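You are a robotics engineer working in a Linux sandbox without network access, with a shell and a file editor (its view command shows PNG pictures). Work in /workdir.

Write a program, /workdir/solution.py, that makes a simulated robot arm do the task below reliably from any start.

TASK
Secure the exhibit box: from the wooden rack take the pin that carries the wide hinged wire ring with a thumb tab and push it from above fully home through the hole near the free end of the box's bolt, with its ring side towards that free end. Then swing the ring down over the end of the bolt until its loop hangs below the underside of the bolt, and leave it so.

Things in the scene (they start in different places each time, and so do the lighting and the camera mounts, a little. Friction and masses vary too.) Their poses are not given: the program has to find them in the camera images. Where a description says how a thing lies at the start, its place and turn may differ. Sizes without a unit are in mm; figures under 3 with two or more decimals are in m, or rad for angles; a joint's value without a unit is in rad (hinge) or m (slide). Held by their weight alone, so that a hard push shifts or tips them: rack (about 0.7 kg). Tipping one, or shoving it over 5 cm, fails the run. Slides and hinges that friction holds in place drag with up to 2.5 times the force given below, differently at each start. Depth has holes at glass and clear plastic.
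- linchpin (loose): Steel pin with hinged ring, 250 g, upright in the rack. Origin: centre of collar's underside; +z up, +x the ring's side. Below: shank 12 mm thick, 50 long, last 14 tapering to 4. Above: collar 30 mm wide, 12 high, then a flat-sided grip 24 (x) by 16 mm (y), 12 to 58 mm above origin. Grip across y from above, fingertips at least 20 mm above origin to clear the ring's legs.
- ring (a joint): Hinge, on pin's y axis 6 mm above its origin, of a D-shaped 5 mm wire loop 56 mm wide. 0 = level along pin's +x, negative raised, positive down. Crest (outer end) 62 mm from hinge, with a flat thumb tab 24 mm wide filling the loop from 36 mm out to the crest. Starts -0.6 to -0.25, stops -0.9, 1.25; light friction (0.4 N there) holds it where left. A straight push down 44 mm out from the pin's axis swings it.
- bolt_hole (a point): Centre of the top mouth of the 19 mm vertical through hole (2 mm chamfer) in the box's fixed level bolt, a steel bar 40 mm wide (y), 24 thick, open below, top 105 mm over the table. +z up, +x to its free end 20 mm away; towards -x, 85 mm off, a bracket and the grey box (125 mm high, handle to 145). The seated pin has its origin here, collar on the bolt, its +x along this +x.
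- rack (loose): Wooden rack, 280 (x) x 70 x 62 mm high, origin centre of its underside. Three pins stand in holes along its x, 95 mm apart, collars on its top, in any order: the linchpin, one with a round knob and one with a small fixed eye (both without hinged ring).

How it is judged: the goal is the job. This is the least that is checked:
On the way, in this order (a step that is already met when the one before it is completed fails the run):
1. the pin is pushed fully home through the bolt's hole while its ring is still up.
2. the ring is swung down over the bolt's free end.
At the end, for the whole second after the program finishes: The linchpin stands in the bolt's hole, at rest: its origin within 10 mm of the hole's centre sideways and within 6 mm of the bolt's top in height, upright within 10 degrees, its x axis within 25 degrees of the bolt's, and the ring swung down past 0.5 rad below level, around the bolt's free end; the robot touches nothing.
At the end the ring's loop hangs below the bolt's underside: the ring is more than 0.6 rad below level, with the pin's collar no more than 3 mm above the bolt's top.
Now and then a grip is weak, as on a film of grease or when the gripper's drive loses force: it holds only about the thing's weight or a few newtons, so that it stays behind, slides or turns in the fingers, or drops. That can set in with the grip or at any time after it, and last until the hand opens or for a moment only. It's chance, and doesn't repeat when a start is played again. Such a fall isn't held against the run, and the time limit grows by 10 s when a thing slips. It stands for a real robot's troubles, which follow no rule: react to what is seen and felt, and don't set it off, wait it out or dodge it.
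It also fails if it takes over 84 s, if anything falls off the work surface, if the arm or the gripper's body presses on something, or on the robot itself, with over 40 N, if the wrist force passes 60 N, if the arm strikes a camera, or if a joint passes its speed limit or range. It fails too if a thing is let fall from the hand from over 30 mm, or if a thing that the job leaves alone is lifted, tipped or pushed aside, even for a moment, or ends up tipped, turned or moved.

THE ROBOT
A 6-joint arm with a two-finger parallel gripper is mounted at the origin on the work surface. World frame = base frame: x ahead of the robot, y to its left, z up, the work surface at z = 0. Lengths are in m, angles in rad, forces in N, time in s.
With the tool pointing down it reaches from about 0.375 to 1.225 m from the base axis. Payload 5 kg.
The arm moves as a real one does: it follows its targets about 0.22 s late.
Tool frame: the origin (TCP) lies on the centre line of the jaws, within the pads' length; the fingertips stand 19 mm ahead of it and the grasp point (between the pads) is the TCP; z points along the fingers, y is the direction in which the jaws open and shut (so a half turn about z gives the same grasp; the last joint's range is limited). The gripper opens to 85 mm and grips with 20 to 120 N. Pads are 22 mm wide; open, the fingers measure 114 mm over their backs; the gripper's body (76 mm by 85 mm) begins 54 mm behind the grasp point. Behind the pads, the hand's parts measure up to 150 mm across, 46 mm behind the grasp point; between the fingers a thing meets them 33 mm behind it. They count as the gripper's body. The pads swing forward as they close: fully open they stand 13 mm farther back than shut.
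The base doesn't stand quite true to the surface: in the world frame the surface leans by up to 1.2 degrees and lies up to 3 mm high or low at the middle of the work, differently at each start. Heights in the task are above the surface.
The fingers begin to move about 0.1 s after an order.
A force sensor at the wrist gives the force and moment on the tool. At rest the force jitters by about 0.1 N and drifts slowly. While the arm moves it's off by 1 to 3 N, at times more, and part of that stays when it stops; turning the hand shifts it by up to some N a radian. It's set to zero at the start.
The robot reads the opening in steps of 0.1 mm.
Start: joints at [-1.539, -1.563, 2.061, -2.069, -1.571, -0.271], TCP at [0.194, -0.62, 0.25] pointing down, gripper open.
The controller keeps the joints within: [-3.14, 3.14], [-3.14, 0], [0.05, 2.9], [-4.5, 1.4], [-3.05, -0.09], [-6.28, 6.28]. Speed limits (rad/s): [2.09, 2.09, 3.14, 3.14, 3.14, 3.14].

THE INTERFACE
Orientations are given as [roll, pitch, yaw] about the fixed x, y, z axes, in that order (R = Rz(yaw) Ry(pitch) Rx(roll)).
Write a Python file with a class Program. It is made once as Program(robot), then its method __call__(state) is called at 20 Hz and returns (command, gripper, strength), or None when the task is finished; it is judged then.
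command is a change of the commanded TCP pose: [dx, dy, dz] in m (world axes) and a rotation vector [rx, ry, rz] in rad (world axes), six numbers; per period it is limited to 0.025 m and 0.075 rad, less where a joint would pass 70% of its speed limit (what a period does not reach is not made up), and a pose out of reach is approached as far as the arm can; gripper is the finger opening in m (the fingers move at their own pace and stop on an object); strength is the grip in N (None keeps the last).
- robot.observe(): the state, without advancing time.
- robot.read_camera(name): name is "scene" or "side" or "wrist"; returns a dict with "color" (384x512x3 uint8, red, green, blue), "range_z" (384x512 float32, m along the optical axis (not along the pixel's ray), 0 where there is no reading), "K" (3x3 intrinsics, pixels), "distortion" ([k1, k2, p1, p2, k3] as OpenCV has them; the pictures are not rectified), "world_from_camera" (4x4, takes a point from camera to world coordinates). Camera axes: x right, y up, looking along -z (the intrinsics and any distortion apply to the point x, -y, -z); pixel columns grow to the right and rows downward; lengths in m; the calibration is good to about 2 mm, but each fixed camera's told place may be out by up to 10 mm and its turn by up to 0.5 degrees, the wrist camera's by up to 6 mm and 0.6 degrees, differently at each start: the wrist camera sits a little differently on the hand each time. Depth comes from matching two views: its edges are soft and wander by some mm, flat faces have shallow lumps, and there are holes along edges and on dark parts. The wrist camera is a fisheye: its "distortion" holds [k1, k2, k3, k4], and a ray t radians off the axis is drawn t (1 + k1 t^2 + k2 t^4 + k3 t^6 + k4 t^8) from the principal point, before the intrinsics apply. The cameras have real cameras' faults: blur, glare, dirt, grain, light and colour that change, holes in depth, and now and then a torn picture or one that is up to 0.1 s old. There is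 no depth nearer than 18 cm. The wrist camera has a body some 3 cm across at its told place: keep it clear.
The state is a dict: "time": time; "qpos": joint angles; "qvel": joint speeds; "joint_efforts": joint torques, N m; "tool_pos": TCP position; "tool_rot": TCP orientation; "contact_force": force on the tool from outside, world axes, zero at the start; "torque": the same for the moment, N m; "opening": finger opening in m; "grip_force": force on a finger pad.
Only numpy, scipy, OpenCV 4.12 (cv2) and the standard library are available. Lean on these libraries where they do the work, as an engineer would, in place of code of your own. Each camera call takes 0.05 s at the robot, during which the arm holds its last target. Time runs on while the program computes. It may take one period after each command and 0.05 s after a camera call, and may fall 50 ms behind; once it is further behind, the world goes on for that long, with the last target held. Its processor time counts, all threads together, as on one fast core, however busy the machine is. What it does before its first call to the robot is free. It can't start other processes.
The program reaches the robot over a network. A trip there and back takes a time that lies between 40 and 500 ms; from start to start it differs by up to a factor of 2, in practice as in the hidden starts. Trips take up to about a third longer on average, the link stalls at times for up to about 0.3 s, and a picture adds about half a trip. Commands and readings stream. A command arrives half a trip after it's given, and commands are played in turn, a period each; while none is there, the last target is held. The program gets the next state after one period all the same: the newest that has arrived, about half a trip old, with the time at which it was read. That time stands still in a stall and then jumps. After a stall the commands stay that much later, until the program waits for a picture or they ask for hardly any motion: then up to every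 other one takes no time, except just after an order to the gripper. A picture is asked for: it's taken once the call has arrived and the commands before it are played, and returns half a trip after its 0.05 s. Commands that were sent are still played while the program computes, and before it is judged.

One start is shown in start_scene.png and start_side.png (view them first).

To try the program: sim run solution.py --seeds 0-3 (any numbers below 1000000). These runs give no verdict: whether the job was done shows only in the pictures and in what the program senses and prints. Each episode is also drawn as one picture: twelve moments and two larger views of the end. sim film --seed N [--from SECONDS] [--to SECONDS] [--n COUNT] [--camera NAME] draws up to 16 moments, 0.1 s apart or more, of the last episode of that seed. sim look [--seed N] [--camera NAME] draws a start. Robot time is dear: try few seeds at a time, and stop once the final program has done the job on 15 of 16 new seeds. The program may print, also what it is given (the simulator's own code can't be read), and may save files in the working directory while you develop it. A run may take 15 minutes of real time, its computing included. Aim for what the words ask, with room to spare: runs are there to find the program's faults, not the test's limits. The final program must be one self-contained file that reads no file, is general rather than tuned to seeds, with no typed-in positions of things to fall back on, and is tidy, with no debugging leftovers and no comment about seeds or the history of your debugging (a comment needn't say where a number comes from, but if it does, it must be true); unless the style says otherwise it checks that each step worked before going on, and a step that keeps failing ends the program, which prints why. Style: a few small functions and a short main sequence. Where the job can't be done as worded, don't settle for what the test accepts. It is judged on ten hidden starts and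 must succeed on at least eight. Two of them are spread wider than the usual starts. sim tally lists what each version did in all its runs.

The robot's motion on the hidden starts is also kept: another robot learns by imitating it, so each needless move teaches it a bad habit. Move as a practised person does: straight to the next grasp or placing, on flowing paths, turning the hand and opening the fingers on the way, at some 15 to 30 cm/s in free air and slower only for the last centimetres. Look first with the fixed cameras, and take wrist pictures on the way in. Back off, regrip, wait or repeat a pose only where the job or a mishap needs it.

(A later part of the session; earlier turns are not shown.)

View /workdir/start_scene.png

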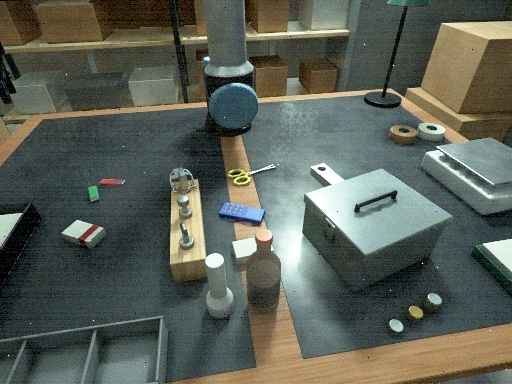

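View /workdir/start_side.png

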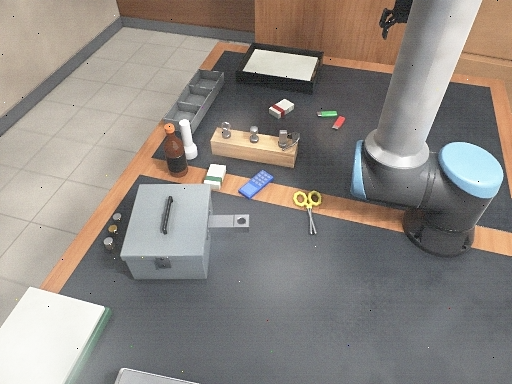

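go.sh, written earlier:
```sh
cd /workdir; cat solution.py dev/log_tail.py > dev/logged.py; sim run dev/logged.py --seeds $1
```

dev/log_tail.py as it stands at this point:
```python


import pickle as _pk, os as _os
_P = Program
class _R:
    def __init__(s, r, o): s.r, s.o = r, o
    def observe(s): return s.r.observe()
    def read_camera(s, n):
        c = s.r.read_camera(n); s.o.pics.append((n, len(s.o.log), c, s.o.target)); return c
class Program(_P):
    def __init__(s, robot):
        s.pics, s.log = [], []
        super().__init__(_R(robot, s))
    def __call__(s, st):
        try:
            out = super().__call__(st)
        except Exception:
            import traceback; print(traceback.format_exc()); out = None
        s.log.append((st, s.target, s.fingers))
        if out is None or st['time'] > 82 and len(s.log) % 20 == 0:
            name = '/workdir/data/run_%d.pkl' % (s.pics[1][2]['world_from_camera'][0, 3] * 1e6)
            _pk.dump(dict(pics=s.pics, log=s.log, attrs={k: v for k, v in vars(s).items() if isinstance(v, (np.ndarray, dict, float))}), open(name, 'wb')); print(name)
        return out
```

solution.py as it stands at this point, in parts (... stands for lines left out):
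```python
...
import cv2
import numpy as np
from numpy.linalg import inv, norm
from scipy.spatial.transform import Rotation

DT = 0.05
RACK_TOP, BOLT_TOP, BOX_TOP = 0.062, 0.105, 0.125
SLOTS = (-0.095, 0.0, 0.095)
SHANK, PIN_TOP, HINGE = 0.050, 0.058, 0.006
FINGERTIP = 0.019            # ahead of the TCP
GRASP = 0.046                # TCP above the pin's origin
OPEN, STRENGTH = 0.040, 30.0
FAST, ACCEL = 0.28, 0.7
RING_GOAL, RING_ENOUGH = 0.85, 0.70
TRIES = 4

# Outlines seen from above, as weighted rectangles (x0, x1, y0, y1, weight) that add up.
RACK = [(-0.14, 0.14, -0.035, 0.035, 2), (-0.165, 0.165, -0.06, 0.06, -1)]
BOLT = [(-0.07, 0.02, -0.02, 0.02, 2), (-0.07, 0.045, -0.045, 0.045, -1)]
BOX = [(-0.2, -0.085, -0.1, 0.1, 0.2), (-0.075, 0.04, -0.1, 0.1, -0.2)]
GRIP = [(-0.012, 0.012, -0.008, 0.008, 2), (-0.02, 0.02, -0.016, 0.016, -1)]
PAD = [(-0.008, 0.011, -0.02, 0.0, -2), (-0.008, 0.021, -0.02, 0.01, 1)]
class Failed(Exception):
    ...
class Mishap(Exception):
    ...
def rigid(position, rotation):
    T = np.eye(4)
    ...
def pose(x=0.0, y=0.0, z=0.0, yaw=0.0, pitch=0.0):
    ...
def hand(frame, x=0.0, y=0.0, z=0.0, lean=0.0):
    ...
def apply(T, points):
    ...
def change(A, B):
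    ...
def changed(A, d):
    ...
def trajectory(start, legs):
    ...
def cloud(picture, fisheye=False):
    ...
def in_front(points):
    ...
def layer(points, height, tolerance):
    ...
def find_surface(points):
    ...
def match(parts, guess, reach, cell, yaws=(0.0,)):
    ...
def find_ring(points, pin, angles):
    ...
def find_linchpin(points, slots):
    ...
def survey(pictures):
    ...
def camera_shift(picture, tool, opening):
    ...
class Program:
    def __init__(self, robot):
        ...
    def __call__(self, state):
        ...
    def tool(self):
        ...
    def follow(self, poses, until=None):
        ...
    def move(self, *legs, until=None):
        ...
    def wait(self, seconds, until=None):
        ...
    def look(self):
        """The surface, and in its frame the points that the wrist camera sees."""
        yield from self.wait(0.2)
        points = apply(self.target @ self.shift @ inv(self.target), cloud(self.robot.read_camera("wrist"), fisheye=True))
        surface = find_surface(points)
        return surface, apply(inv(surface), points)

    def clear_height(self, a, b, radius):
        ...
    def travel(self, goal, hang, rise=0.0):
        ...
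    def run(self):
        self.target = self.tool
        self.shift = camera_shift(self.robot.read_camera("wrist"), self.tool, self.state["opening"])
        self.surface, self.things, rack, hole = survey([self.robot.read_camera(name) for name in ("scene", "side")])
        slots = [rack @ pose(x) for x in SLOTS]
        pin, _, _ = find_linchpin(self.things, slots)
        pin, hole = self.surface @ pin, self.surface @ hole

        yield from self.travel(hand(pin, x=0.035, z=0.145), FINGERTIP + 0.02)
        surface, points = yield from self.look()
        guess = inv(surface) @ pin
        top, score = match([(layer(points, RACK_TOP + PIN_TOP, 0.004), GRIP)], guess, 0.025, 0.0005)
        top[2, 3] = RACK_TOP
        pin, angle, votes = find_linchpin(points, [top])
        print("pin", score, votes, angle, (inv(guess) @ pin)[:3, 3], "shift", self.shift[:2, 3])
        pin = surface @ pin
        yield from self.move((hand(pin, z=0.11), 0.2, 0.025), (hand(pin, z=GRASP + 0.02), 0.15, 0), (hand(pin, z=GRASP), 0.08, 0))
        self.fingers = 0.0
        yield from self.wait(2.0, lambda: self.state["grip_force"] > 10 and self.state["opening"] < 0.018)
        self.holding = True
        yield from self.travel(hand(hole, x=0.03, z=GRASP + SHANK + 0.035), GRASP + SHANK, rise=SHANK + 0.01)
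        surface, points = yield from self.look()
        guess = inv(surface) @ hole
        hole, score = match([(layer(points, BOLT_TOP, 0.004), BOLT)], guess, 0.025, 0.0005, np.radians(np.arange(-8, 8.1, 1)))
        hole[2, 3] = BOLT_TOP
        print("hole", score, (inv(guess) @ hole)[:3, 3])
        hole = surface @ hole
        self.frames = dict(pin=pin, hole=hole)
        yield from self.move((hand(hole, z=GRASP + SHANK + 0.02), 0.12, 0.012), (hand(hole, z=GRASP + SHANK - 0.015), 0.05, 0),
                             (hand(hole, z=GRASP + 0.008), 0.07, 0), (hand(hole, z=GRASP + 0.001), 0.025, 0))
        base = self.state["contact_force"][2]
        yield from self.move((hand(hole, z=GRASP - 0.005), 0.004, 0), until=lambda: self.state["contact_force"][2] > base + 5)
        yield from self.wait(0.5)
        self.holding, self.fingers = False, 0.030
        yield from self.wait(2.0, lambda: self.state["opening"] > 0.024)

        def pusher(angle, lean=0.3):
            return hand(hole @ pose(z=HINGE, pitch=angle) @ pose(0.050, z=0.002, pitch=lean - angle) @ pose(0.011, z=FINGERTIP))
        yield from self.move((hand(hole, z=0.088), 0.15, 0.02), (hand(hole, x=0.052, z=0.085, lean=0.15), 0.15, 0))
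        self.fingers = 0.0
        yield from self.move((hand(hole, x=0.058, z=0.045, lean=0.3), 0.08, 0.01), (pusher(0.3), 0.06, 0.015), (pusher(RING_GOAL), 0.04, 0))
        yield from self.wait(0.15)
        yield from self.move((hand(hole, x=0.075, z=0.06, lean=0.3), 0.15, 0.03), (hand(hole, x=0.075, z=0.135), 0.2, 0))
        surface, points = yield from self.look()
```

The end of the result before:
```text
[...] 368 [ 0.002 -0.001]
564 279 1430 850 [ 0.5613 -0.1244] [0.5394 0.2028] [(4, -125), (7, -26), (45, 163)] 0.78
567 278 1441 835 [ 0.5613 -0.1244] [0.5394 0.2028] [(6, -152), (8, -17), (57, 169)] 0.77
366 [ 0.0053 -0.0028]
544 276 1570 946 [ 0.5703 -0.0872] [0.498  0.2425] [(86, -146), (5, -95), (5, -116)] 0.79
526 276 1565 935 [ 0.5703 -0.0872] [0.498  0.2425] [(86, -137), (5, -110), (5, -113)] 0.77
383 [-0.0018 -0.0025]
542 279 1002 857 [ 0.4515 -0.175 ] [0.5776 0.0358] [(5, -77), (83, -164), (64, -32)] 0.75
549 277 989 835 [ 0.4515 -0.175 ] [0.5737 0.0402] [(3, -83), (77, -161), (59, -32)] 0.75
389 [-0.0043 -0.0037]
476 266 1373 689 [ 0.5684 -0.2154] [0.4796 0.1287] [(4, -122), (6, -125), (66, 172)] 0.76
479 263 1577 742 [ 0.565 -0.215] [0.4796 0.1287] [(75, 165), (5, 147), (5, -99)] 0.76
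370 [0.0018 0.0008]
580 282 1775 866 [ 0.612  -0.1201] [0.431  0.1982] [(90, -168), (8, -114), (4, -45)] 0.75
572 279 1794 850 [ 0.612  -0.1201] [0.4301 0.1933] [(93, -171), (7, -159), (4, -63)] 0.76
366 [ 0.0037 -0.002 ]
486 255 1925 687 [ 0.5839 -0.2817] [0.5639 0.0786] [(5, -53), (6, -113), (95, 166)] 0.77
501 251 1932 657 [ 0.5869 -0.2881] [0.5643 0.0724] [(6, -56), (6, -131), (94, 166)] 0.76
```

```bash
cd /workdir; bash dev/go.sh 0-2
```

```text
seed 0: ran (21.39 s, 0.26 s of it while the program computed)
  peaks (forces smoothed over 0.04 s; joint_speed as a share of its limit): {'wrist_N': 38.71, 'joint_speed': 0.3}
  printed:
    pin 109.25752 323.8756206586243 -0.2999999999999996 [-1.00000435e-03  4.50000806e-03 -1.23714436e-05] shift [ 0.005   -0.00275]
    hole 894.64844 [-0.00853698 -0.00071055 -0.00150685]
    /workdir/data/run_1106332.pkl
seed 1: ran (19.26 s, 0.28 s of it while the program computed)
  peaks (forces smoothed over 0.04 s; joint_speed as a share of its limit): {'wrist_N': 32.18, 'joint_speed': 0.26}
  printed:
    pin 109.988106 325.1684830656215 -0.3999999999999997 [ 0.00249641 -0.00349441  0.00330301] shift [0.004   0.00275]
    hole 920.1425 [-0.00363024 -0.00230753  0.00327717]
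    /workdir/data/run_1119695.pkl
seed 2: ran (19.29 s, 0.25 s of it while the program computed)
  peaks (forces smoothed over 0.04 s; joint_speed as a share of its limit): {'wrist_N': 31.77, 'joint_speed': 0.26}
  printed:
    pin 121.33155 343.8005597720422 -0.2999999999999996 [-0.00449794  0.0094472   0.00505039] shift [ 0.005   -0.00275]
    hole 907.90765 [-0.00071003  0.00849496  0.00371015]
    /workdir/data/run_1121620.pkl
seed 0 drawn, picture: /workdir/pics/film_17_0.png
seed 1 drawn, picture: /workdir/pics/film_17_1.png
seed 2 drawn, picture: /workdir/pics/film_17_2.png
3 run
```

View /workdir/pics/film_17_0.png

```bash
cd /workdir; cat > dev/tr.py <<'E'
import sys,pickle;sys.path.insert(0,'.');from solution import *
np.set_printoptions(precision=1,suppress=True,linewidth=200,floatmode='fixed')
d=pickle.load(open(f'data/run_{sys.argv[1]}.pkl','rb'));t0,t1,k=map(float,sys.argv[2:5])
fr=d['attrs'].get('frames',d['attrs'])
for i,(st,T,g) in enumerate(d['log']):
    if t0<=st['time']<=t1 and i%k==0:
        F=inv(fr[sys.argv[5]])
        print(i,'%.2f'%st['time'],apply(F,T[:3,3])*1e3,apply(F,st['tool_pos'])*1e3,'F',F[:3,:3]@st['contact_force'],'M',F[:3,:3]@st['torque']*100,'%.1f %.1f %.0f'%(g*1e3,st['opening']*1e3,st['grip_force']))
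for n,i,c,T in d['pics']:
    if n=='wrist':print(i,(inv(T)@c['world_from_camera'])[:3,3]*1e3)
E
python3 dev/tr.py 1106332 6 11 2 pin; python3 dev/tr.py 1106332 11 22 2 hole
cat > dev/wp.py <<'E'
import sys,pickle;sys.path.insert(0,'.');from solution import *
rows=[]
for a in sys.argv[1:]:
    d=pickle.load(open(f'data/run_{a}.pkl','rb'));row=[]
    for n,i,c,T in d['pics'][3:]:
        if n!='wrist':continue
        P=cloud(c,True);W=find_surface(P);v,u=np.nonzero(c['range_z']>0);K=c['K'];k=norm(np.c_[u,v]-K[:2,2],axis=1)<1.1*K[0,0]
        H=np.full((384,512),-1.);H[v[k],u[k]]=apply(inv(W),P)[:,2]
        h=cv2.applyColorMap(np.clip((H-.04)/.13*255,0,255).astype(np.uint8),cv2.COLORMAP_TURBO);h[H==-1]=255
        row.append(np.hstack([cv2.resize(im[135:255,215:305],None,fx=3,fy=3,interpolation=cv2.INTER_CUBIC) for im in(c['color'][...,::-1],h)]))
    while len(row)%3:row.append(row[0]*0)
    rows+=[np.hstack(row[i:i+3]) for i in range(0,len(row),3)]
cv2.imwrite('dev/a.png',np.vstack(rows))
E
python3 dev/wp.py 1106332 1119695 1121620
```

View /workdir/dev/a.png

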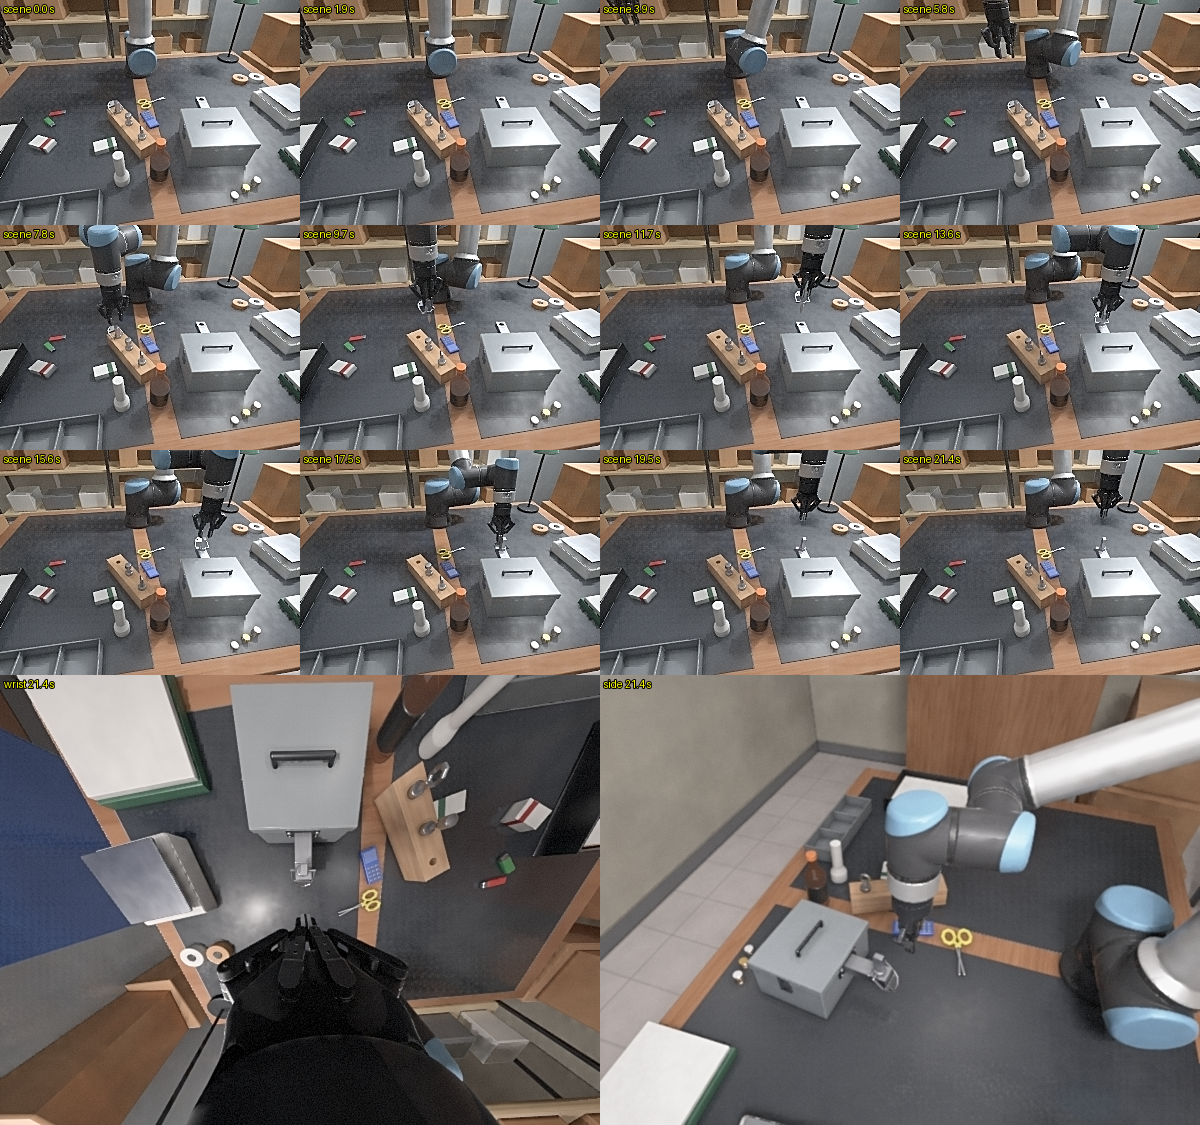

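```text
90 6.09 [ 35.7   3.0 144.6] [ 35.9   3.9 186.5] F [ 9.9  2.8 -0.6] M [ 13.9 -35.6  10.2] 40.0 40.0 0
92 6.73 [ 32.6   2.8 141.6] [ 36.2   3.1 145.2] F [10.8  3.2  0.3] M [ 13.3 -36.6  10.2] 40.0 40.0 0
94 6.83 [ 26.3   2.2 135.5] [ 36.2   3.1 145.1] F [11.0  2.8  0.3] M [ 11.7 -36.6   9.6] 40.0 40.0 0
96 6.92 [ 17.6   1.5 127.0] [ 36.2   3.1 145.1] F [10.8  2.8  0.0] M [ 12.1 -37.4  10.1] 40.0 40.0 0
98 7.02 [  8.7   0.7 118.0] [ 36.1   3.1 145.0] F [11.0  2.9  0.2] M [ 12.8 -38.6  11.4] 40.0 40.0 0
100 7.13 [  2.0   0.2 103.5] [ 35.8   3.1 144.7] F [11.3  2.7  0.6] M [ 12.3 -41.1  11.3] 40.0 40.0 0
102 7.22 [ 0.0  0.0 85.6] [ 34.4   3.0 143.4] F [11.0  2.8  0.4] M [ 15.3 -42.9   9.8] 40.0 40.0 0
104 7.30 [ 0.0  0.0 71.3] [ 32.0   2.9 141.0] F [11.0  2.9 -0.2] M [ 12.6 -38.9  11.2] 40.0 40.0 0
106 7.43 [ 0.0  0.0 62.2] [ 25.2   2.4 134.5] F [10.9  1.6  0.5] M [ 13.4 -41.8  10.8] 40.0 40.0 0
108 7.52 [ 0.0  0.0 54.2] [ 19.1   1.9 128.7] F [10.7  2.5  0.4] M [  9.9 -38.3   8.7] 40.0 40.0 0
110 7.63 [ 0.0  0.0 47.3] [ 10.2   1.3 117.4] F [10.7  1.9  0.4] M [  9.3 -32.4   9.6] 40.0 40.0 0
112 7.72 [ 0.0  0.0 46.0] [  4.9   1.0 104.8] F [10.4  0.7 -0.5] M [  9.1 -28.6   9.2] 40.0 40.0 0
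114 7.83 [ 0.0  0.0 46.0] [ 1.8  0.6 88.3] F [ 9.6  1.3 -0.1] M [  8.9 -32.7   8.9] 0.0 40.0 0
116 7.92 [ 0.0  0.0 46.0] [ 0.8  0.3 77.1] F [ 9.5 -0.2  0.8] M [ 10.0 -33.6   7.5] 0.0 40.0 0
118 8.03 [ 0.0  0.0 46.0] [ 0.2  0.2 65.6] F [10.3  1.7 -1.1] M [  9.1 -34.8   8.3] 0.0 40.0 0
120 8.12 [ 0.0  0.0 46.0] [ 0.1  0.1 56.8] F [10.9  1.4  0.2] M [  9.3 -35.2   8.8] 0.0 40.0 0
122 8.23 [ 0.0  0.0 46.0] [ 0.0 -0.0 50.4] F [10.3  1.6  0.2] M [  9.6 -36.6  10.4] 0.0 34.1 0
124 8.33 [ 0.0  0.0 46.0] [ 0.1 -0.1 47.7] F [10.5  2.6  1.0] M [ 37.3 -32.1   9.7] 0.0 19.2 1
126 8.43 [ 0.0  0.0 49.5] [-0.2  0.6 47.3] F [13.2 -3.5 21.7] M [-150.0 -128.7    7.3] 0.0 15.5 31
128 8.53 [ 0.0  0.0 60.0] [-0.4  0.9 47.3] F [13.9 -4.9 25.7] M [-183.5 -151.3    7.5] 0.0 15.5 32
130 8.63 [ 0.0 -0.0 77.5] [-0.4  1.0 47.3] F [14.1 -4.9 27.1] M [-198.3 -161.7    7.6] 0.0 15.5 32
132 8.72 [  0.0   0.0 102.0] [-0.4  1.1 47.3] F [14.3 -5.6 28.3] M [-214.2 -170.9    6.5] 0.0 15.5 32
134 8.78 [ -1.1  -2.0 129.8] [-0.5  1.0 47.3] F [14.3 -5.6 28.6] M [-218.5 -172.7    7.4] 0.0 15.5 32
136 8.88 [ -6.2 -11.7 154.7] [-0.4  0.9 47.5] F [10.7  3.9  4.7] M [ 74.6 -49.3   9.7] 0.0 15.5 29
138 9.02 [-16.0 -30.0 169.7] [ 0.2 -0.3 51.6] F [10.6  1.8 -3.2] M [  7.0 -36.1   7.9] 0.0 15.5 29
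140 9.12 [-27.5 -51.8 174.0] [ 0.1 -0.2 62.9] F [10.2  2.2 -3.0] M [  9.3 -33.5   9.1] 0.0 15.5 29
142 9.22 [-39.2 -73.9 174.0] [ 0.0 -0.0 80.0] F [11.0  1.9 -5.4] M [  9.8 -32.6   8.1] 0.0 15.5 29
144 9.32 [-51.0 -96.0 174.0] [ -0.5  -0.2 100.8] F [10.6  2.8 -4.0] M [ 19.7 -37.2   9.1] 0.0 15.5 29
146 9.43 [ -62.7 -118.1  174.0] [ -3.4  -4.8 129.7] F [10.1  2.2 -0.5] M [ 29.5 -45.0   9.5] 0.0 15.5 29
148 9.53 [ -74.5 -140.2  174.0] [ -9.6 -15.9 150.8] F [10.2  3.0 -2.1] M [ 29.1 -42.9   8.5] 0.0 15.5 29
150 9.62 [ -86.2 -162.3  174.0] [-17.0 -29.8 162.5] F [ 8.5  3.4 -0.1] M [ 19.1 -37.5   7.8] 0.0 15.5 29
152 9.73 [ -97.9 -184.4  174.0] [-29.2 -53.1 170.1] F [10.3  1.8 -2.3] M [ 12.4 -33.6   7.8] 0.0 15.5 29
154 9.83 [-109.7 -206.5  174.0] [-40.5 -74.6 172.5] F [ 9.7  0.7 -2.0] M [  6.9 -32.6   7.7] 0.0 15.5 29
156 9.90 [-121.4 -228.6  174.0] [-48.2 -89.1 173.1] F [10.6 -0.7 -3.6] M [  7.7 -33.1   9.2] 0.0 15.5 29
158 10.03 [-133.2 -250.7  174.0] [ -63.7 -118.4  173.6] F [ 7.4 -1.1 -4.5] M [  5.6 -31.0   7.0] 0.0 15.5 29
160 10.11 [-144.9 -272.8  174.0] [ -72.5 -134.9  173.8] F [ 9.1  1.9 -3.4] M [  5.6 -30.2   7.0] 0.0 15.5 29
162 10.23 [-156.5 -294.6  174.0] [ -87.1 -162.5  173.8] F [10.3 -2.7 -2.4] M [  4.9 -29.0   7.2] 0.0 15.5 29
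164 10.32 [-165.8 -312.1  174.0] [ -97.8 -182.7  173.8] F [ 8.2  1.1 -3.0] M [  2.6 -29.3   5.7] 0.0 15.5 29
166 10.40 [-172.1 -324.0  174.0] [-106.6 -199.2  173.8] F [ 9.4 -1.3 -2.0] M [  4.3 -27.2   6.9] 0.0 15.5 29
168 10.53 [-175.2 -329.8  174.0] [-121.3 -226.8  173.8] F [ 8.5  0.4 -1.5] M [  3.2 -27.7   6.7] 0.0 15.5 29
170 10.62 [-176.2 -331.7  174.0] [-133.0 -248.8  173.9] F [ 7.7  1.5 -2.4] M [  2.6 -25.5   5.0] 0.0 15.5 29
172 10.72 [-176.2 -331.7  174.0] [-144.6 -270.7  173.9] F [ 7.4  0.7 -2.1] M [ -2.2 -24.1   6.5] 0.0 15.5 29
174 10.80 [-176.2 -331.7  174.0] [-152.7 -286.2  173.9] F [10.4 -0.2 -2.1] M [ -6.1 -20.8   4.1] 0.0 15.5 29
0 [  66.8   -4.8 -123.4]
90 [  66.8   -4.7 -126.0]
175 [  67.1   -2.6 -123.2]
335 [  66.0   -4.8 -122.0]
176 11.47 [ 35.4   1.9 131.2] [ 38.6   2.3 132.3] F [ 6.7  3.8 -3.0] M [ 12.4 -17.6   5.8] 0.0 15.5 29
178 11.56 [ 26.3   1.4 127.3] [ 38.6   2.2 132.3] F [ 6.6  3.9 -2.6] M [ 15.0 -17.2   3.4] 0.0 15.5 29
180 11.67 [ 15.6   0.8 122.7] [ 38.6   2.2 132.3] F [ 6.6  4.0 -2.6] M [ 16.4 -17.7   6.0] 0.0 15.5 29
182 11.76 [  5.3   0.3 117.3] [ 38.6   2.1 132.3] F [ 6.5  3.7 -2.7] M [ 15.4 -17.8   4.6] 0.0 15.5 29
184 11.83 [  0.3   0.0 107.6] [ 38.6   2.1 132.3] F [ 6.9  4.0 -2.7] M [ 16.5 -20.4   4.3] 0.0 15.5 29
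186 11.96 [  0.0   0.0 101.5] [ 36.2   2.0 131.2] F [ 6.3  3.9 -2.7] M [ 15.5 -26.0   5.5] 0.0 15.5 29
188 12.07 [-0.0  0.0 96.5] [ 30.0   1.6 128.7] F [ 6.4  3.8 -2.8] M [ 16.2 -23.9   5.9] 0.0 15.5 29
190 12.17 [ 0.0  0.0 91.5] [ 22.2   1.2 125.4] F [ 6.7  3.9 -3.3] M [ 14.0 -22.3   6.2] 0.0 15.5 29
192 12.27 [ 0.0  0.0 86.5] [ 13.2   0.7 120.8] F [ 6.5  3.1 -2.4] M [ 15.3 -12.7   5.3] 0.0 15.5 29
194 12.31 [-0.0  0.0 81.5] [  9.8   0.5 118.1] F [ 5.5  3.7 -2.1] M [13.4 -8.2  4.7] 0.0 15.5 29
196 12.46 [ 0.0  0.0 75.0] [  2.7   0.2 107.4] F [ 6.9  2.9 -2.2] M [ 15.0 -11.5   5.7] 0.0 15.5 29
198 12.56 [-0.0  0.0 68.0] [  1.1   0.1 101.4] F [ 6.3  2.5 -2.6] M [ 13.1 -15.2   3.5] 0.0 15.5 29
200 12.67 [-0.0  0.0 61.0] [ 0.5  0.1 95.6] F [ 7.0  4.0 -2.8] M [ 14.3 -15.1   5.2] 0.0 15.5 29
202 12.77 [-0.0  0.0 54.6] [ 0.3  0.1 90.4] F [ 6.8  3.6 -2.3] M [ 13.7 -15.9   5.6] 0.0 15.5 29
204 12.85 [ 0.0  0.0 52.0] [ 0.2  0.0 86.3] F [ 6.9  3.6 -2.4] M [ 15.2 -18.0   5.6] 0.0 15.5 29
206 12.93 [-0.0  0.0 49.5] [ 0.1  0.0 81.9] F [ 6.2  3.7 -2.5] M [ 14.9 -17.1   3.3] 0.0 15.5 29
208 13.07 [-0.0  0.0 47.1] [ 0.1  0.0 73.6] F [ 5.8  2.9 -2.5] M [ 13.0 -17.7   4.6] 0.0 15.5 29
210 13.15 [ 0.0  0.0 46.9] [ 0.1  0.1 68.1] F [ 5.7  3.9 -2.8] M [ 15.8 -17.1   4.6] 0.0 15.5 29
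212 13.23 [-0.0  0.0 46.5] [ 0.1  0.1 62.9] F [ 6.2  3.3 -3.1] M [ 13.0 -16.6   4.8] 0.0 15.5 29
214 13.35 [ 0.0  0.0 46.1] [ 0.2  0.1 56.8] F [ 5.8  3.5 -2.5] M [ 14.6 -17.3   6.1] 0.0 15.5 29
216 13.47 [-0.0  0.0 45.7] [ 0.2  0.1 52.5] F [ 6.9  3.1 -2.3] M [ 13.1 -16.5   5.0] 0.0 15.5 29
218 13.56 [-0.0  0.0 45.3] [ 0.2  0.1 49.9] F [ 6.6  3.4 -2.8] M [ 13.4 -15.3   5.8] 0.0 15.5 29
220 13.62 [ 0.0  0.0 44.9] [ 0.2  0.1 48.5] F [ 6.8  3.6 -3.1] M [ 15.9 -17.5   4.7] 0.0 15.5 29
222 13.77 [ 0.0  0.0 44.9] [-0.3 -0.0 47.4] F [ 9.2  4.4 11.6] M [  37.3 -103.1    5.4] 0.0 15.5 31
224 13.84 [ 0.0  0.0 44.9] [-0.5 -0.1 47.3] F [10.7  5.0 17.0] M [  51.4 -150.2    6.1] 0.0 15.5 32
226 13.96 [ 0.0  0.0 44.9] [-0.9 -0.2 47.2] F [12.8  5.3 24.8] M [  65.9 -202.7    7.0] 0.0 15.5 33
228 14.07 [ 0.0  0.0 44.9] [-1.2 -0.3 47.2] F [13.7  5.3 30.5] M [  79.1 -244.6    5.9] 0.0 15.5 34
230 14.14 [ 0.0  0.0 44.9] [-1.4 -0.4 47.2] F [14.3  5.6 33.4] M [  85.3 -267.5    6.5] 0.0 15.5 34
232 14.27 [ 0.0  0.0 44.9] [-1.6 -0.4 47.1] F [15.3  6.2 36.6] M [  90.7 -286.9    5.1] 30.0 15.5 35
234 14.37 [ 0.0  0.0 44.9] [-1.7 -0.5 47.1] F [15.4  5.9 37.3] M [  93.3 -291.4    4.8] 30.0 15.5 35
236 14.47 [ 0.0  0.0 44.9] [-1.7 -0.5 47.1] F [15.2  6.1 37.5] M [  93.5 -293.1    6.7] 30.0 15.5 35
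238 14.56 [ 0.0  0.0 44.9] [-1.7 -0.5 47.1] F [15.4  6.2 37.9] M [  93.7 -298.0    5.1] 30.0 15.5 35
240 14.63 [ 0.0  0.0 44.9] [-1.6 -0.4 47.0] F [5.5 3.3 2.0] M [ 6.2 -9.3  4.6] 30.0 16.8 0
242 14.76 [ 0.0  0.0 48.4] [-0.1 -0.0 45.0] F [ 6.4  3.5 -0.1] M [ 14.1 -20.1   6.7] 30.0 30.0 0
244 14.87 [ 0.0  0.0 58.9] [-0.0  0.0 44.9] F [ 6.5  3.3 -0.1] M [ 13.8 -20.3   6.3] 30.0 30.0 0
246 14.97 [ 0.4  0.0 73.8] [-0.0  0.0 44.9] F [6.4 3.5 0.2] M [ 13.3 -20.0   4.8] 30.0 30.0 0
248 15.05 [ 6.7  0.0 85.4] [-0.0  0.0 44.9] F [6.3 3.5 0.2] M [ 14.7 -21.2   4.9] 30.0 30.0 0
250 15.17 [17.9  0.0 87.0] [-0.0  0.0 44.9] F [6.5 3.3 0.1] M [ 14.2 -18.4   4.9] 30.0 30.0 0
252 15.26 [29.2  0.0 86.3] [ 0.1  0.1 45.7] F [ 6.5  3.5 -0.7] M [ 14.8 -19.9   5.0] 30.0 30.0 0
254 15.36 [40.6  0.0 85.7] [ 0.1  0.1 49.9] F [ 5.9  4.1 -1.4] M [ 15.4 -20.6   5.0] 30.0 30.0 0
256 15.47 [48.9  0.0 85.2] [ 0.2  0.1 60.0] F [ 6.1  3.5 -0.6] M [ 14.2 -15.5   5.1] 30.0 30.0 0
258 15.57 [51.9  0.0 85.0] [ 1.9 -0.1 72.1] F [4.7 4.0 0.6] M [16.4 -7.5  6.4] 30.0 30.0 0
260 15.67 [52.1  0.0 84.4] [ 8.0 -0.1 80.7] F [4.2 3.4 0.1] M [ 15.1 -16.4   4.4] 0.0 30.0 0
262 15.77 [52.7  0.0 80.1] [17.3 -0.1 84.5] F [5.3 3.5 0.4] M [ 15.2 -25.9   3.3] 0.0 30.0 0
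264 15.85 [53.5  0.0 74.8] [26.1 -0.1 85.5] F [ 5.6  3.2 -0.5] M [ 13.9 -35.3   5.6] 0.0 30.0 0
266 15.97 [54.3  0.0 69.5] [38.2 -0.1 85.5] F [ 6.7  2.9 -1.2] M [ 14.8 -49.5   3.1] 0.0 30.0 0
268 16.02 [55.1  0.0 64.2] [43.0 -0.1 85.3] F [ 6.6  4.3 -0.6] M [ 16.3 -53.4   2.7] 0.0 30.0 0
270 16.13 [55.9  0.0 58.9] [48.5 -0.1 85.2] F [ 6.3  3.5 -1.1] M [ 15.5 -54.2   3.9] 0.0 28.6 0
272 16.27 [56.7  0.0 53.6] [51.2 -0.1 83.4] F [ 5.7  4.1 -0.5] M [ 14.0 -50.6   2.3] 0.0 9.3 0
274 16.37 [57.6  0.0 48.0] [52.3 -0.0 79.8] F [ 5.9  4.6 -0.7] M [ 14.7 -55.0   2.8] 0.0 0.0 0
276 16.40 [58.7  0.0 40.9] [52.6 -0.0 78.3] F [ 7.0  4.3 -0.3] M [ 16.4 -53.7   2.7] 0.0 0.0 0
278 16.57 [60.0  0.0 33.8] [54.0 -0.0 70.0] F [ 6.3  3.3 -0.9] M [ 16.2 -61.0   1.7] 0.0 0.0 0
280 16.66 [61.0  0.0 27.9] [54.7 -0.0 65.3] F [ 6.4  3.3 -0.7] M [ 14.7 -64.8   2.7] 0.0 0.0 0
282 16.76 [62.0  0.0 22.0] [55.5 -0.0 60.2] F [ 6.5  3.0 -1.1] M [ 14.4 -69.3   2.8] 0.0 0.0 0
284 16.86 [62.5  0.0 16.0] [56.3 -0.0 55.3] F [ 5.4  3.9 -0.8] M [ 16.1 -71.4   2.9] 0.0 0.0 0
286 16.94 [62.2  0.0 10.0] [57.0 -0.0 50.6] F [ 5.9  4.1 -1.7] M [ 14.5 -75.3   0.1] 0.0 0.0 0
288 17.04 [60.9  0.0  4.2] [58.1 -0.0 44.2] F [ 6.0  4.3 -0.4] M [ 15.4 -77.2   1.2] 0.0 0.0 0
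290 17.15 [58.7  0.0 -1.4] [59.4 -0.1 37.1] F [8.8 3.0 0.4] M [  17.9 -139.6    0.5] 0.0 0.0 1
292 17.25 [56.2  0.0 -5.9] [60.5 -0.0 30.8] F [ 8.0  3.7 -0.4] M [  16.5 -121.3   -0.1] 0.0 0.0 1
294 17.37 [54.2  0.0 -9.4] [61.5 -0.0 23.9] F [ 5.7  3.5 -1.4] M [ 15.6 -67.2   1.8] 0.0 0.0 0
296 17.47 [ 52.1   0.0 -12.8] [61.9 -0.0 17.9] F [ 5.2  3.5 -1.4] M [ 13.9 -65.9   0.2] 0.0 0.0 0
298 17.56 [ 50.6   0.0 -15.3] [61.7 -0.0 12.5] F [ 6.1  2.7 -2.2] M [ 12.9 -66.5  -0.4] 0.0 0.0 0
300 17.67 [ 50.6   0.0 -15.3] [60.6 -0.0  6.2] F [ 6.3  3.0 -0.9] M [ 15.3 -63.4   2.8] 0.0 0.0 0
302 17.75 [ 50.6   0.0 -15.3] [59.2 -0.0  1.5] F [ 6.0  3.6 -1.0] M [ 15.7 -67.6   0.6] 0.0 0.0 0
304 17.83 [ 51.7   0.0 -12.0] [57.4 -0.0 -2.5] F [ 5.5  3.1 -0.5] M [ 16.5 -61.2   0.6] 0.0 0.0 0
306 17.93 [54.9  0.0 -2.0] [55.4 -0.0 -6.6] F [ 5.9  3.0 -0.0] M [ 17.6 -63.4  -0.7] 0.0 0.0 0
308 18.07 [59.5  0.0 12.2] [ 52.7  -0.0 -11.4] F [ 5.9  2.8 -0.4] M [ 16.2 -63.4  -1.8] 0.0 0.0 0
310 18.16 [64.1  0.0 26.5] [ 51.5   0.0 -13.5] F [ 5.9  3.7 -1.0] M [ 16.8 -67.3  -0.6] 0.0 0.0 0
312 18.24 [68.6  0.0 40.7] [ 51.0   0.0 -14.4] F [ 6.1  3.9 -1.2] M [ 14.4 -69.1   0.5] 0.0 0.0 0
314 18.35 [72.1  0.0 54.8] [ 51.3   0.0 -13.6] F [ 5.5  3.5 -2.0] M [ 16.4 -81.9   1.2] 0.0 0.0 0
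316 18.47 [74.3  0.0 67.6] [53.3  0.1 -7.3] F [ 5.6  3.4 -3.4] M [ 17.8 -79.0   0.2] 0.0 0.0 0
318 18.56 [75.0  0.0 78.4] [56.2  0.0  2.0] F [ 7.4  3.4 -0.5] M [ 14.4 -79.8   0.4] 0.0 0.0 0
320 18.66 [75.0  0.0 89.9] [60.1 -0.1 14.6] F [ 5.3  3.4 -2.6] M [ 14.5 -80.8  -0.1] 0.0 0.0 0
322 18.77 [ 75.0   0.0 102.7] [64.7 -0.1 29.4] F [ 6.4  4.1 -1.0] M [ 14.8 -80.5  -1.5] 0.0 0.0 0
324 18.87 [ 75.0   0.0 115.5] [68.5 -0.1 43.2] F [ 7.1  1.8 -2.6] M [ 14.8 -81.3   0.2] 0.0 0.0 0
326 18.97 [ 75.0   0.0 126.4] [71.4 -0.1 56.4] F [ 6.7  3.1 -2.5] M [ 15.1 -79.8   0.7] 0.0 0.0 0
328 19.04 [ 75.0   0.0 132.9] [72.8 -0.2 65.5] F [ 7.3  4.1 -1.2] M [ 14.8 -76.0   2.0] 0.0 0.0 0
330 19.17 [ 75.0   0.0 135.0] [73.9 -0.2 79.9] F [ 6.5  4.3 -0.5] M [ 15.8 -62.9   2.8] 0.0 0.0 0
332 19.27 [ 75.0   0.0 135.0] [74.2 -0.2 91.5] F [ 8.1  3.7 -1.6] M [ 15.6 -55.3   2.5] 0.0 0.0 0
334 19.32 [ 75.0   0.0 135.0] [74.2 -0.2 98.6] F [ 6.1  4.3 -1.6] M [ 15.2 -49.4   3.4] 0.0 0.0 0
0 [  66.8   -4.8 -123.4]
90 [  66.8   -4.7 -126.0]
175 [  67.1   -2.6 -123.2]
335 [  66.0   -4.8 -122.0]
```

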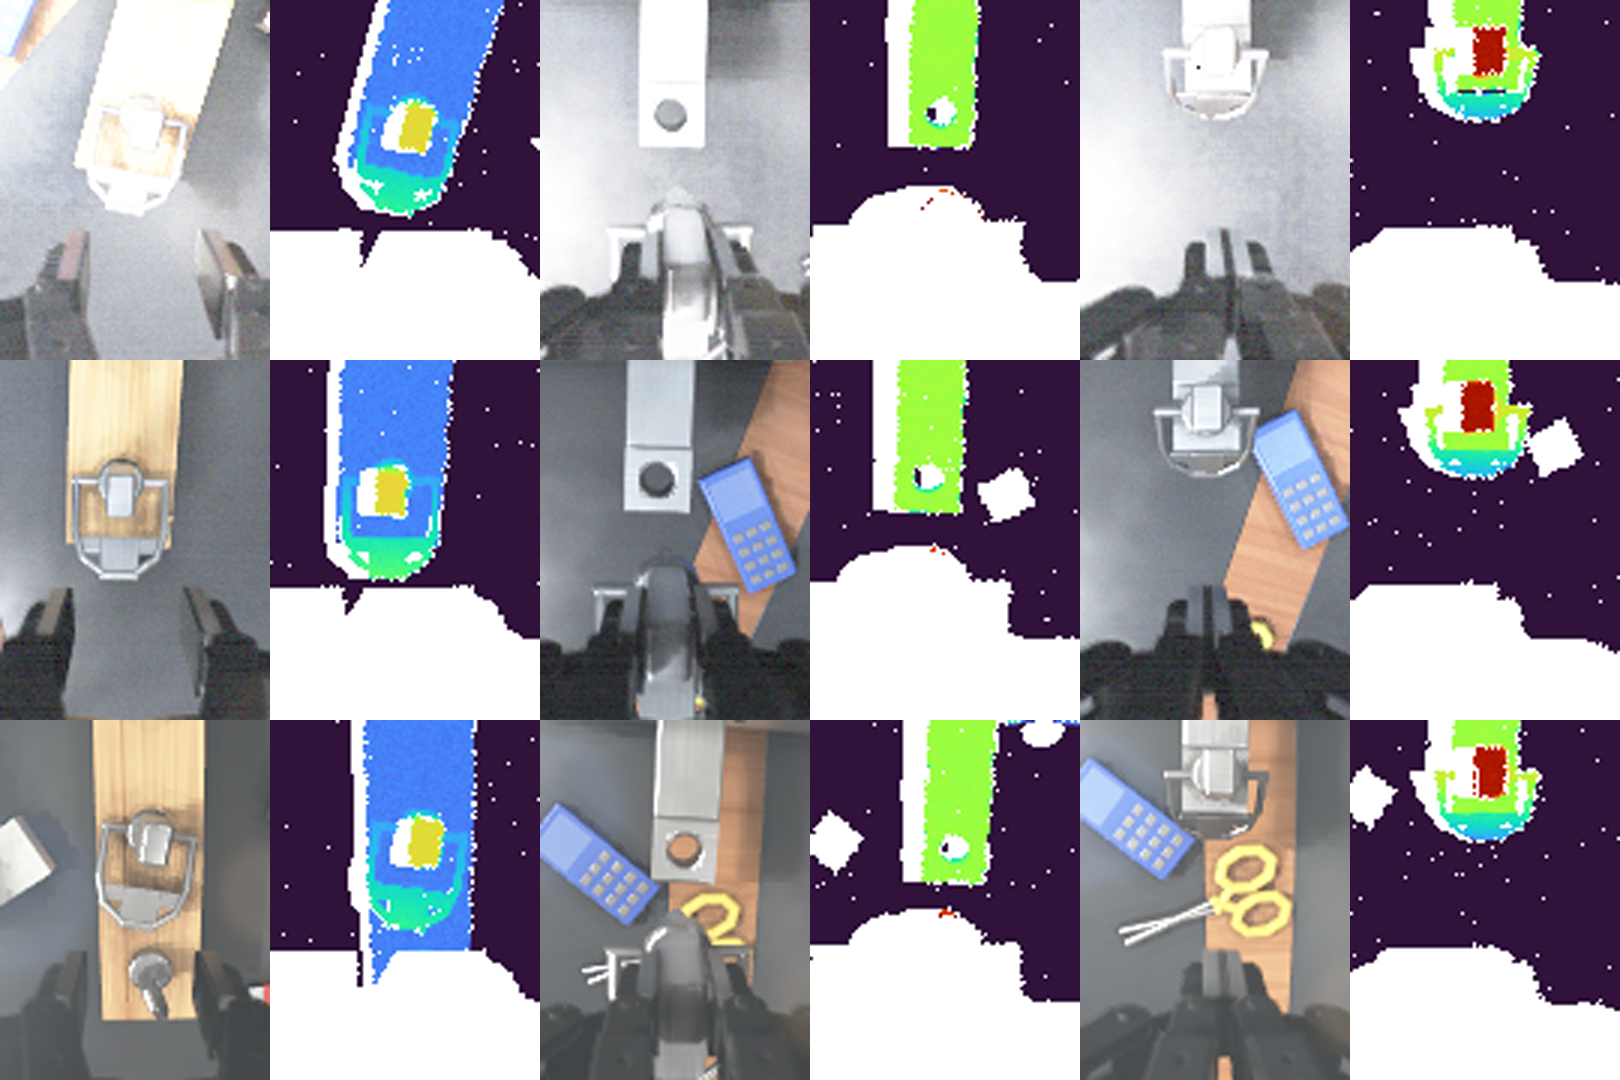

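```bash
cd /workdir; cat > dev/fin.py <<'E'
import sys,pickle;sys.path.insert(0,'.');from solution import *
np.set_printoptions(precision=1,suppress=True)
for a in sys.argv[1:]:
    d=pickle.load(open(f'data/run_{a}.pkl','rb'));n,i,c,T=d['pics'][-1];A=d['attrs']
    P=apply(T@A['shift']@inv(T),cloud(c,True));H=A['frames']['hole'];q=apply(inv(H),P)
    top,s=match([(layer(q,PIN_TOP,.004),GRIP)],pose(),.02,.0005)
    t=apply(inv(top),q);z=np.median(t[(abs(t[:,0])<.008)&(abs(t[:,1])<.005),2]);b=np.median(q[(abs(q[:,0]+.045)<.02)&(abs(q[:,1])<.012),2])
    free=q[(q[:,0]>.023)|(abs(q[:,1])>.023)]
    p,ang,v=find_ring(free,top,np.arange(-.9,1.3,.03));print(a,s,top[:2,3]*1e3,round(z*1e3,1),round(b*1e3,1),'yaw',np.degrees(np.arctan2(p[1,0],p[0,0])),ang,v)
    r=q[(abs(q[:,1])<.008)&(q[:,0]>.022)&(q[:,0]<.07)&(q[:,2]>-.07)];print(np.round(r[np.argsort(r[:,0])][::8][:,[0,2]]*1e3).T)
E
python3 dev/fin.py 1106332 1119695 1121620
python3 - <<'E'
s=open('solution.py').read()
s=s.replace('0.040, 30.0','0.040, 20.0').replace('''        self.fingers = 0.0
        yield from self.wait(2.0''','''        yield from self.wait(0.25)
        self.fingers = 0.0
        yield from self.wait(2.0''').replace('(hand(hole, z=GRASP + 0.008), 0.07, 0), (hand(hole, z=GRASP + 0.001), 0.025, 0))','(hand(hole, z=GRASP - 0.010), 0.05, 0))\n        yield from self.wait(1.0)\n        return')
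open('dev/slip.py','w').write(s+open('dev/log_tail.py').read())
E
sim run dev/slip.py --seeds 3-6
```

```text
1106332 132.10533 [-1.5  0. ] 56.9 -0.9 yaw 0.0 0.7800000000000015 178.78951832319325
[[ 24.  26.  28.  31.  33.  35.  37.  40.]
 [-18. -20. -21. -22. -24. -27. -29. -32.]]
1119695 137.71088 [-3.  0.] 57.3 -0.6 yaw 0.0 0.7800000000000015 190.20323259909472
[[ 22.  25.  27.  29.  31.  33.  36.  38.  40.]
 [-14. -18. -20. -22. -24. -27. -28. -29. -33.]]
1121620 129.6521 [-2.   0.5] 56.4 -1.4 yaw 0.0 0.7800000000000015 200.64549033111518
[[ 23.  25.  27.  30.  32.  34.  37.  39.  41.]
 [-17. -18. -20. -21. -23. -27. -30. -34. -35.]]
seed 3: stopped at 13.84 s: the force at the wrist passed 60 N (13.84 s, 0.23 s of it while the program computed)
  peaks (forces smoothed over 0.04 s; joint_speed as a share of its limit): {'wrist_N': 60.08, 'joint_speed': 0.29}
  printed:
    pin 108.24066 336.7987942687571 -0.24999999999999956 [-2.00021706e-03 -1.49964687e-03  3.78176391e-05] shift [ 0.00175 -0.001  ]
    hole 912.1414 [-0.00408093  0.00130771  0.00169718]
seed 4: stopped at 12.71 s: the force at the wrist passed 60 N (12.71 s, 0.23 s of it while the program computed)
  peaks (forces smoothed over 0.04 s; joint_speed as a share of its limit): {'wrist_N': 60.36, 'joint_speed': 0.26}
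  printed:
    pin 106.077934 320.4515679756893 -0.24999999999999956 [-0.00151629 -0.00149603 -0.00521739] shift [-0.00175 -0.00275]
    hole 869.88654 [-0.00627235 -0.00483883 -0.00444429]
seed 5: stopped at 12.62 s: the force at the wrist passed 60 N (12.62 s, 0.22 s of it while the program computed)
  peaks (forces smoothed over 0.04 s; joint_speed as a share of its limit): {'wrist_N': 60.8, 'joint_speed': 0.29}
  printed:
    pin 101.24778 332.2044163364076 -0.4999999999999998 [ 0.00849163 -0.00299827 -0.00439951] shift [-0.004  -0.0035]
    hole 870.931 [-0.00152312  0.00097129 -0.00399745]
seed 6: stopped at 13.17 s: the force at the wrist passed 60 N (13.17 s, 0.23 s of it while the program computed)
  peaks (forces smoothed over 0.04 s; joint_speed as a share of its limit): {'wrist_N': 60.7, 'joint_speed': 0.23}
  printed:
    pin 109.55662 342.9997531566929 -0.5499999999999998 [ 0.00150312  0.00599986 -0.00042366] shift [ 0.00375 -0.00175]
    hole 879.38635 [ 0.00064629  0.0039763  -0.00095609]
seed 3 drawn, picture: /workdir/pics/film_21_3.png
seed 4 drawn, picture: /workdir/pics/film_21_4.png
seed 5 drawn, picture: /workdir/pics/film_21_5.png
seed 6 drawn, picture: /workdir/pics/film_21_6.png
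4 run
```

```bash
cd /workdir; python3 - <<'E'
s=open('solution.py').read()
s=s.replace('''        self.fingers = 0.0
        yield from self.wait(2.0''','''        yield from self.wait(0.2)
        self.fingers = 0.0
        yield from self.wait(2.0''')
s=s.replace('RING_GOAL, RING_ENOUGH = 0.85','RING_GOAL, RING_ENOUGH = 0.90')
i=s.index('                             (hand(hole, z=GRASP + 0.008)');j=s.index('        self.holding, self.fingers = False')
s=s[:i]+'''                             (hand(hole, z=GRASP + 0.010), 0.07, 0))
        base = self.state["contact_force"][2]
        z = GRASP + 0.010
        for _ in range(200):
            now = (inv(hole) @ self.tool)[2, 3]
            force = self.state["contact_force"][2] - base
            if force > 5 or now < GRASP - 0.003:
                break
            z = min(z, max(z - 0.0005, now - 0.0025, min(GRASP - 0.0006, now - 0.001)))
            yield from self.follow([hand(hole, z=z)])
        print("seat", now - GRASP, z - GRASP, force)
'''+s[j:]
open('solution.py','w').write(s)
t=open('dev/log_tail.py').read()
t=t.replace("        s.log.append","""        if out is None and s.holding:
            for n in ('wrist','scene','side','wrist'): s.robot.read_camera(n)
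        s.log.append""")
open('dev/log_tail.py','w').write(t)
E
bash dev/go.sh 7-18 | grep -v drawn
```

```text
seed 7: ran (21.61 s, 0.23 s of it while the program computed)
  peaks (forces smoothed over 0.04 s; joint_speed as a share of its limit): {'wrist_N': 10.11, 'joint_speed': 0.29}
  printed:
    pin 97.16309 336.6526763590259 -0.5499999999999998 [ 0.00150246  0.00300311 -0.00069215] shift [0.00175 0.00075]
    hole 880.6418 [-0.00183902  0.00903616 -0.00126062]
    seat 6.119818989791526e-05 -0.0006026923990814781 7.2497184753447845
    /workdir/data/run_1092408.pkl
seed 8: ran (22.33 s, 0.23 s of it while the program computed)
  peaks (forces smoothed over 0.04 s; joint_speed as a share of its limit): {'wrist_N': 11.68, 'joint_speed': 0.27}
  printed:
    pin 107.00271 319.03214931584466 -0.5499999999999998 [-0.0020068  -0.00450132  0.00166625] shift [0.00275 0.00075]
    hole 927.59686 [-0.01032821 -0.0042875   0.00312549]
    seat 6.453975378227506e-05 -0.0008800137016086867 7.123342255964386
    /workdir/data/run_1144052.pkl
seed 9: ran (22.92 s, 0.23 s of it while the program computed)
  peaks (forces smoothed over 0.04 s; joint_speed as a share of its limit): {'wrist_N': 27.13, 'joint_speed': 0.28}
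  printed:
    pin 124.374794 356.27147690165 -0.5499999999999998 [-0.00441124  0.01191075  0.0100238 ] shift [ 0.0015 -0.0035]
    hole 949.9591 [-0.006871    0.00406568  0.00753799]
    seat 0.0002680753253142959 -0.0006145597438958345 5.771541123545605
    /workdir/data/run_1118399.pkl
seed 10: ran (23.45 s, 0.23 s of it while the program computed)
  peaks (forces smoothed over 0.04 s; joint_speed as a share of its limit): {'wrist_N': 13.54, 'joint_speed': 0.26}
  printed:
    pin 114.10283 323.38624624990325 -0.34999999999999964 [-0.01000569  0.00999852 -0.00126541] shift [0.004   0.00125]
    hole 849.4205 [ 0.00016941  0.00950851 -0.00338776]
    seat 0.000310367225663688 -0.0006000000000000033 5.529547434007324
    /workdir/data/run_1117030.pkl
seed 11: ran (12.64 s, 0.22 s of it while the program computed)
  peaks (forces smoothed over 0.04 s; joint_speed as a share of its limit): {'wrist_N': 3.42, 'joint_speed': 0.2}
  printed:
    pin 108.32218 321.4071884263582 -0.4999999999999998 [ 0.00349829 -0.00247764 -0.00229225] shift [ 0.00525 -0.00375]
    Stopped: the pin slipped out of the fingers
    /workdir/data/run_1095857.pkl
seed 12: ran (21.27 s, 0.22 s of it while the program computed)
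  peaks (forces smoothed over 0.04 s; joint_speed as a share of its limit): {'wrist_N': 12.8, 'joint_speed': 0.31}
  printed:
    pin 113.32821 312.38398103582495 -0.24999999999999956 [-0.00050634  0.01051431  0.00201221] shift [0.0005  0.00025]
    hole 915.92505 [-0.0045033   0.00930287  0.00316874]
    seat 0.00016990522897204763 -0.0007597482898291791 7.723804553252754
    /workdir/data/run_1103871.pkl
seed 13: ran (22.49 s, 0.23 s of it while the program computed)
  peaks (forces smoothed over 0.04 s; joint_speed as a share of its limit): {'wrist_N': 15.33, 'joint_speed': 0.28}
  printed:
    pin 116.3687 319.2745120673377 -0.3999999999999997 [-0.0074707   0.00747979  0.00348721] shift [ 0.00275 -0.00375]
    hole 926.10126 [-0.00738047  0.00760528  0.00328396]
    seat 0.00047410264993287543 -0.0006000000000000033 7.287909321833134
    /workdir/data/run_1135674.pkl
seed 14: ran (23.02 s, 0.22 s of it while the program computed)
  peaks (forces smoothed over 0.04 s; joint_speed as a share of its limit): {'wrist_N': 13.85, 'joint_speed': 0.28}
  printed:
    pin 114.406685 323.32981752370824 -0.2999999999999996 [-0.00049656  0.00850236  0.00210608] shift [ 0.004   -0.00275]
    hole 907.94116 [-0.00102678 -0.00147893  0.00134645]
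    seat 0.00010595404762424321 -0.0008576988352859832 6.379659798851026
    /workdir/data/run_1118694.pkl
seed 15: ran (21.48 s, 0.27 s of it while the program computed)
  peaks (forces smoothed over 0.04 s; joint_speed as a share of its limit): {'wrist_N': 3.7, 'joint_speed': 0.3}
  printed:
    pin 124.77131 372.2151412527045 -0.2999999999999996 [-0.00406818  0.00600486  0.00893862] shift [0.00175 0.00525]
    hole 969.31055 [-0.00756926  0.00038439  0.00756712]
    seat 0.0026662350393315964 0.00040188660188873737 5.014720957442988
    /workdir/data/run_1104840.pkl
seed 16: ran (22.74 s, 0.23 s of it while the program computed)
  peaks (forces smoothed over 0.04 s; joint_speed as a share of its limit): {'wrist_N': 12.3, 'joint_speed': 0.27}
  printed:
    pin 122.68249 342.09885431503733 -0.34999999999999964 [0.00097002 0.01045548 0.00667582] shift [0.00625 0.00025]
    hole 918.146 [-0.00093253  0.0054889   0.00540344]
    seat 0.00029513801749440904 -0.0006658977020109064 8.98623774378999
    /workdir/data/run_1133335.pkl
seed 17: ran (20.91 s, 0.23 s of it while the program computed)
  peaks (forces smoothed over 0.04 s; joint_speed as a share of its limit): {'wrist_N': 15.91, 'joint_speed': 0.26}
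  printed:
    pin 114.1725 353.5745578721736 -0.5499999999999998 [0.00149581 0.00498992 0.00255186] shift [-0.0005   0.00075]
    hole 933.2252 [-0.00450155  0.0024933   0.00317942]
    seat 0.00044519324928390946 -0.0006000000000000033 7.772487569710852
    /workdir/data/run_1118619.pkl
seed 18: ran (22.32 s, 0.22 s of it while the program computed)
  peaks (forces smoothed over 0.04 s; joint_speed as a share of its limit): {'wrist_N': 12.03, 'joint_speed': 0.29}
  printed:
    pin 122.41672 336.8676003444049 -0.3999999999999997 [-0.00350056  0.00792542  0.01150807] shift [ 0.00625 -0.00125]
    hole 956.9501 [-0.00587611  0.00975737  0.00966056]
    seat 0.00010835230217483283 -0.0007979375081681311 6.3373887656899335
    /workdir/data/run_1109222.pkl
12 run
```

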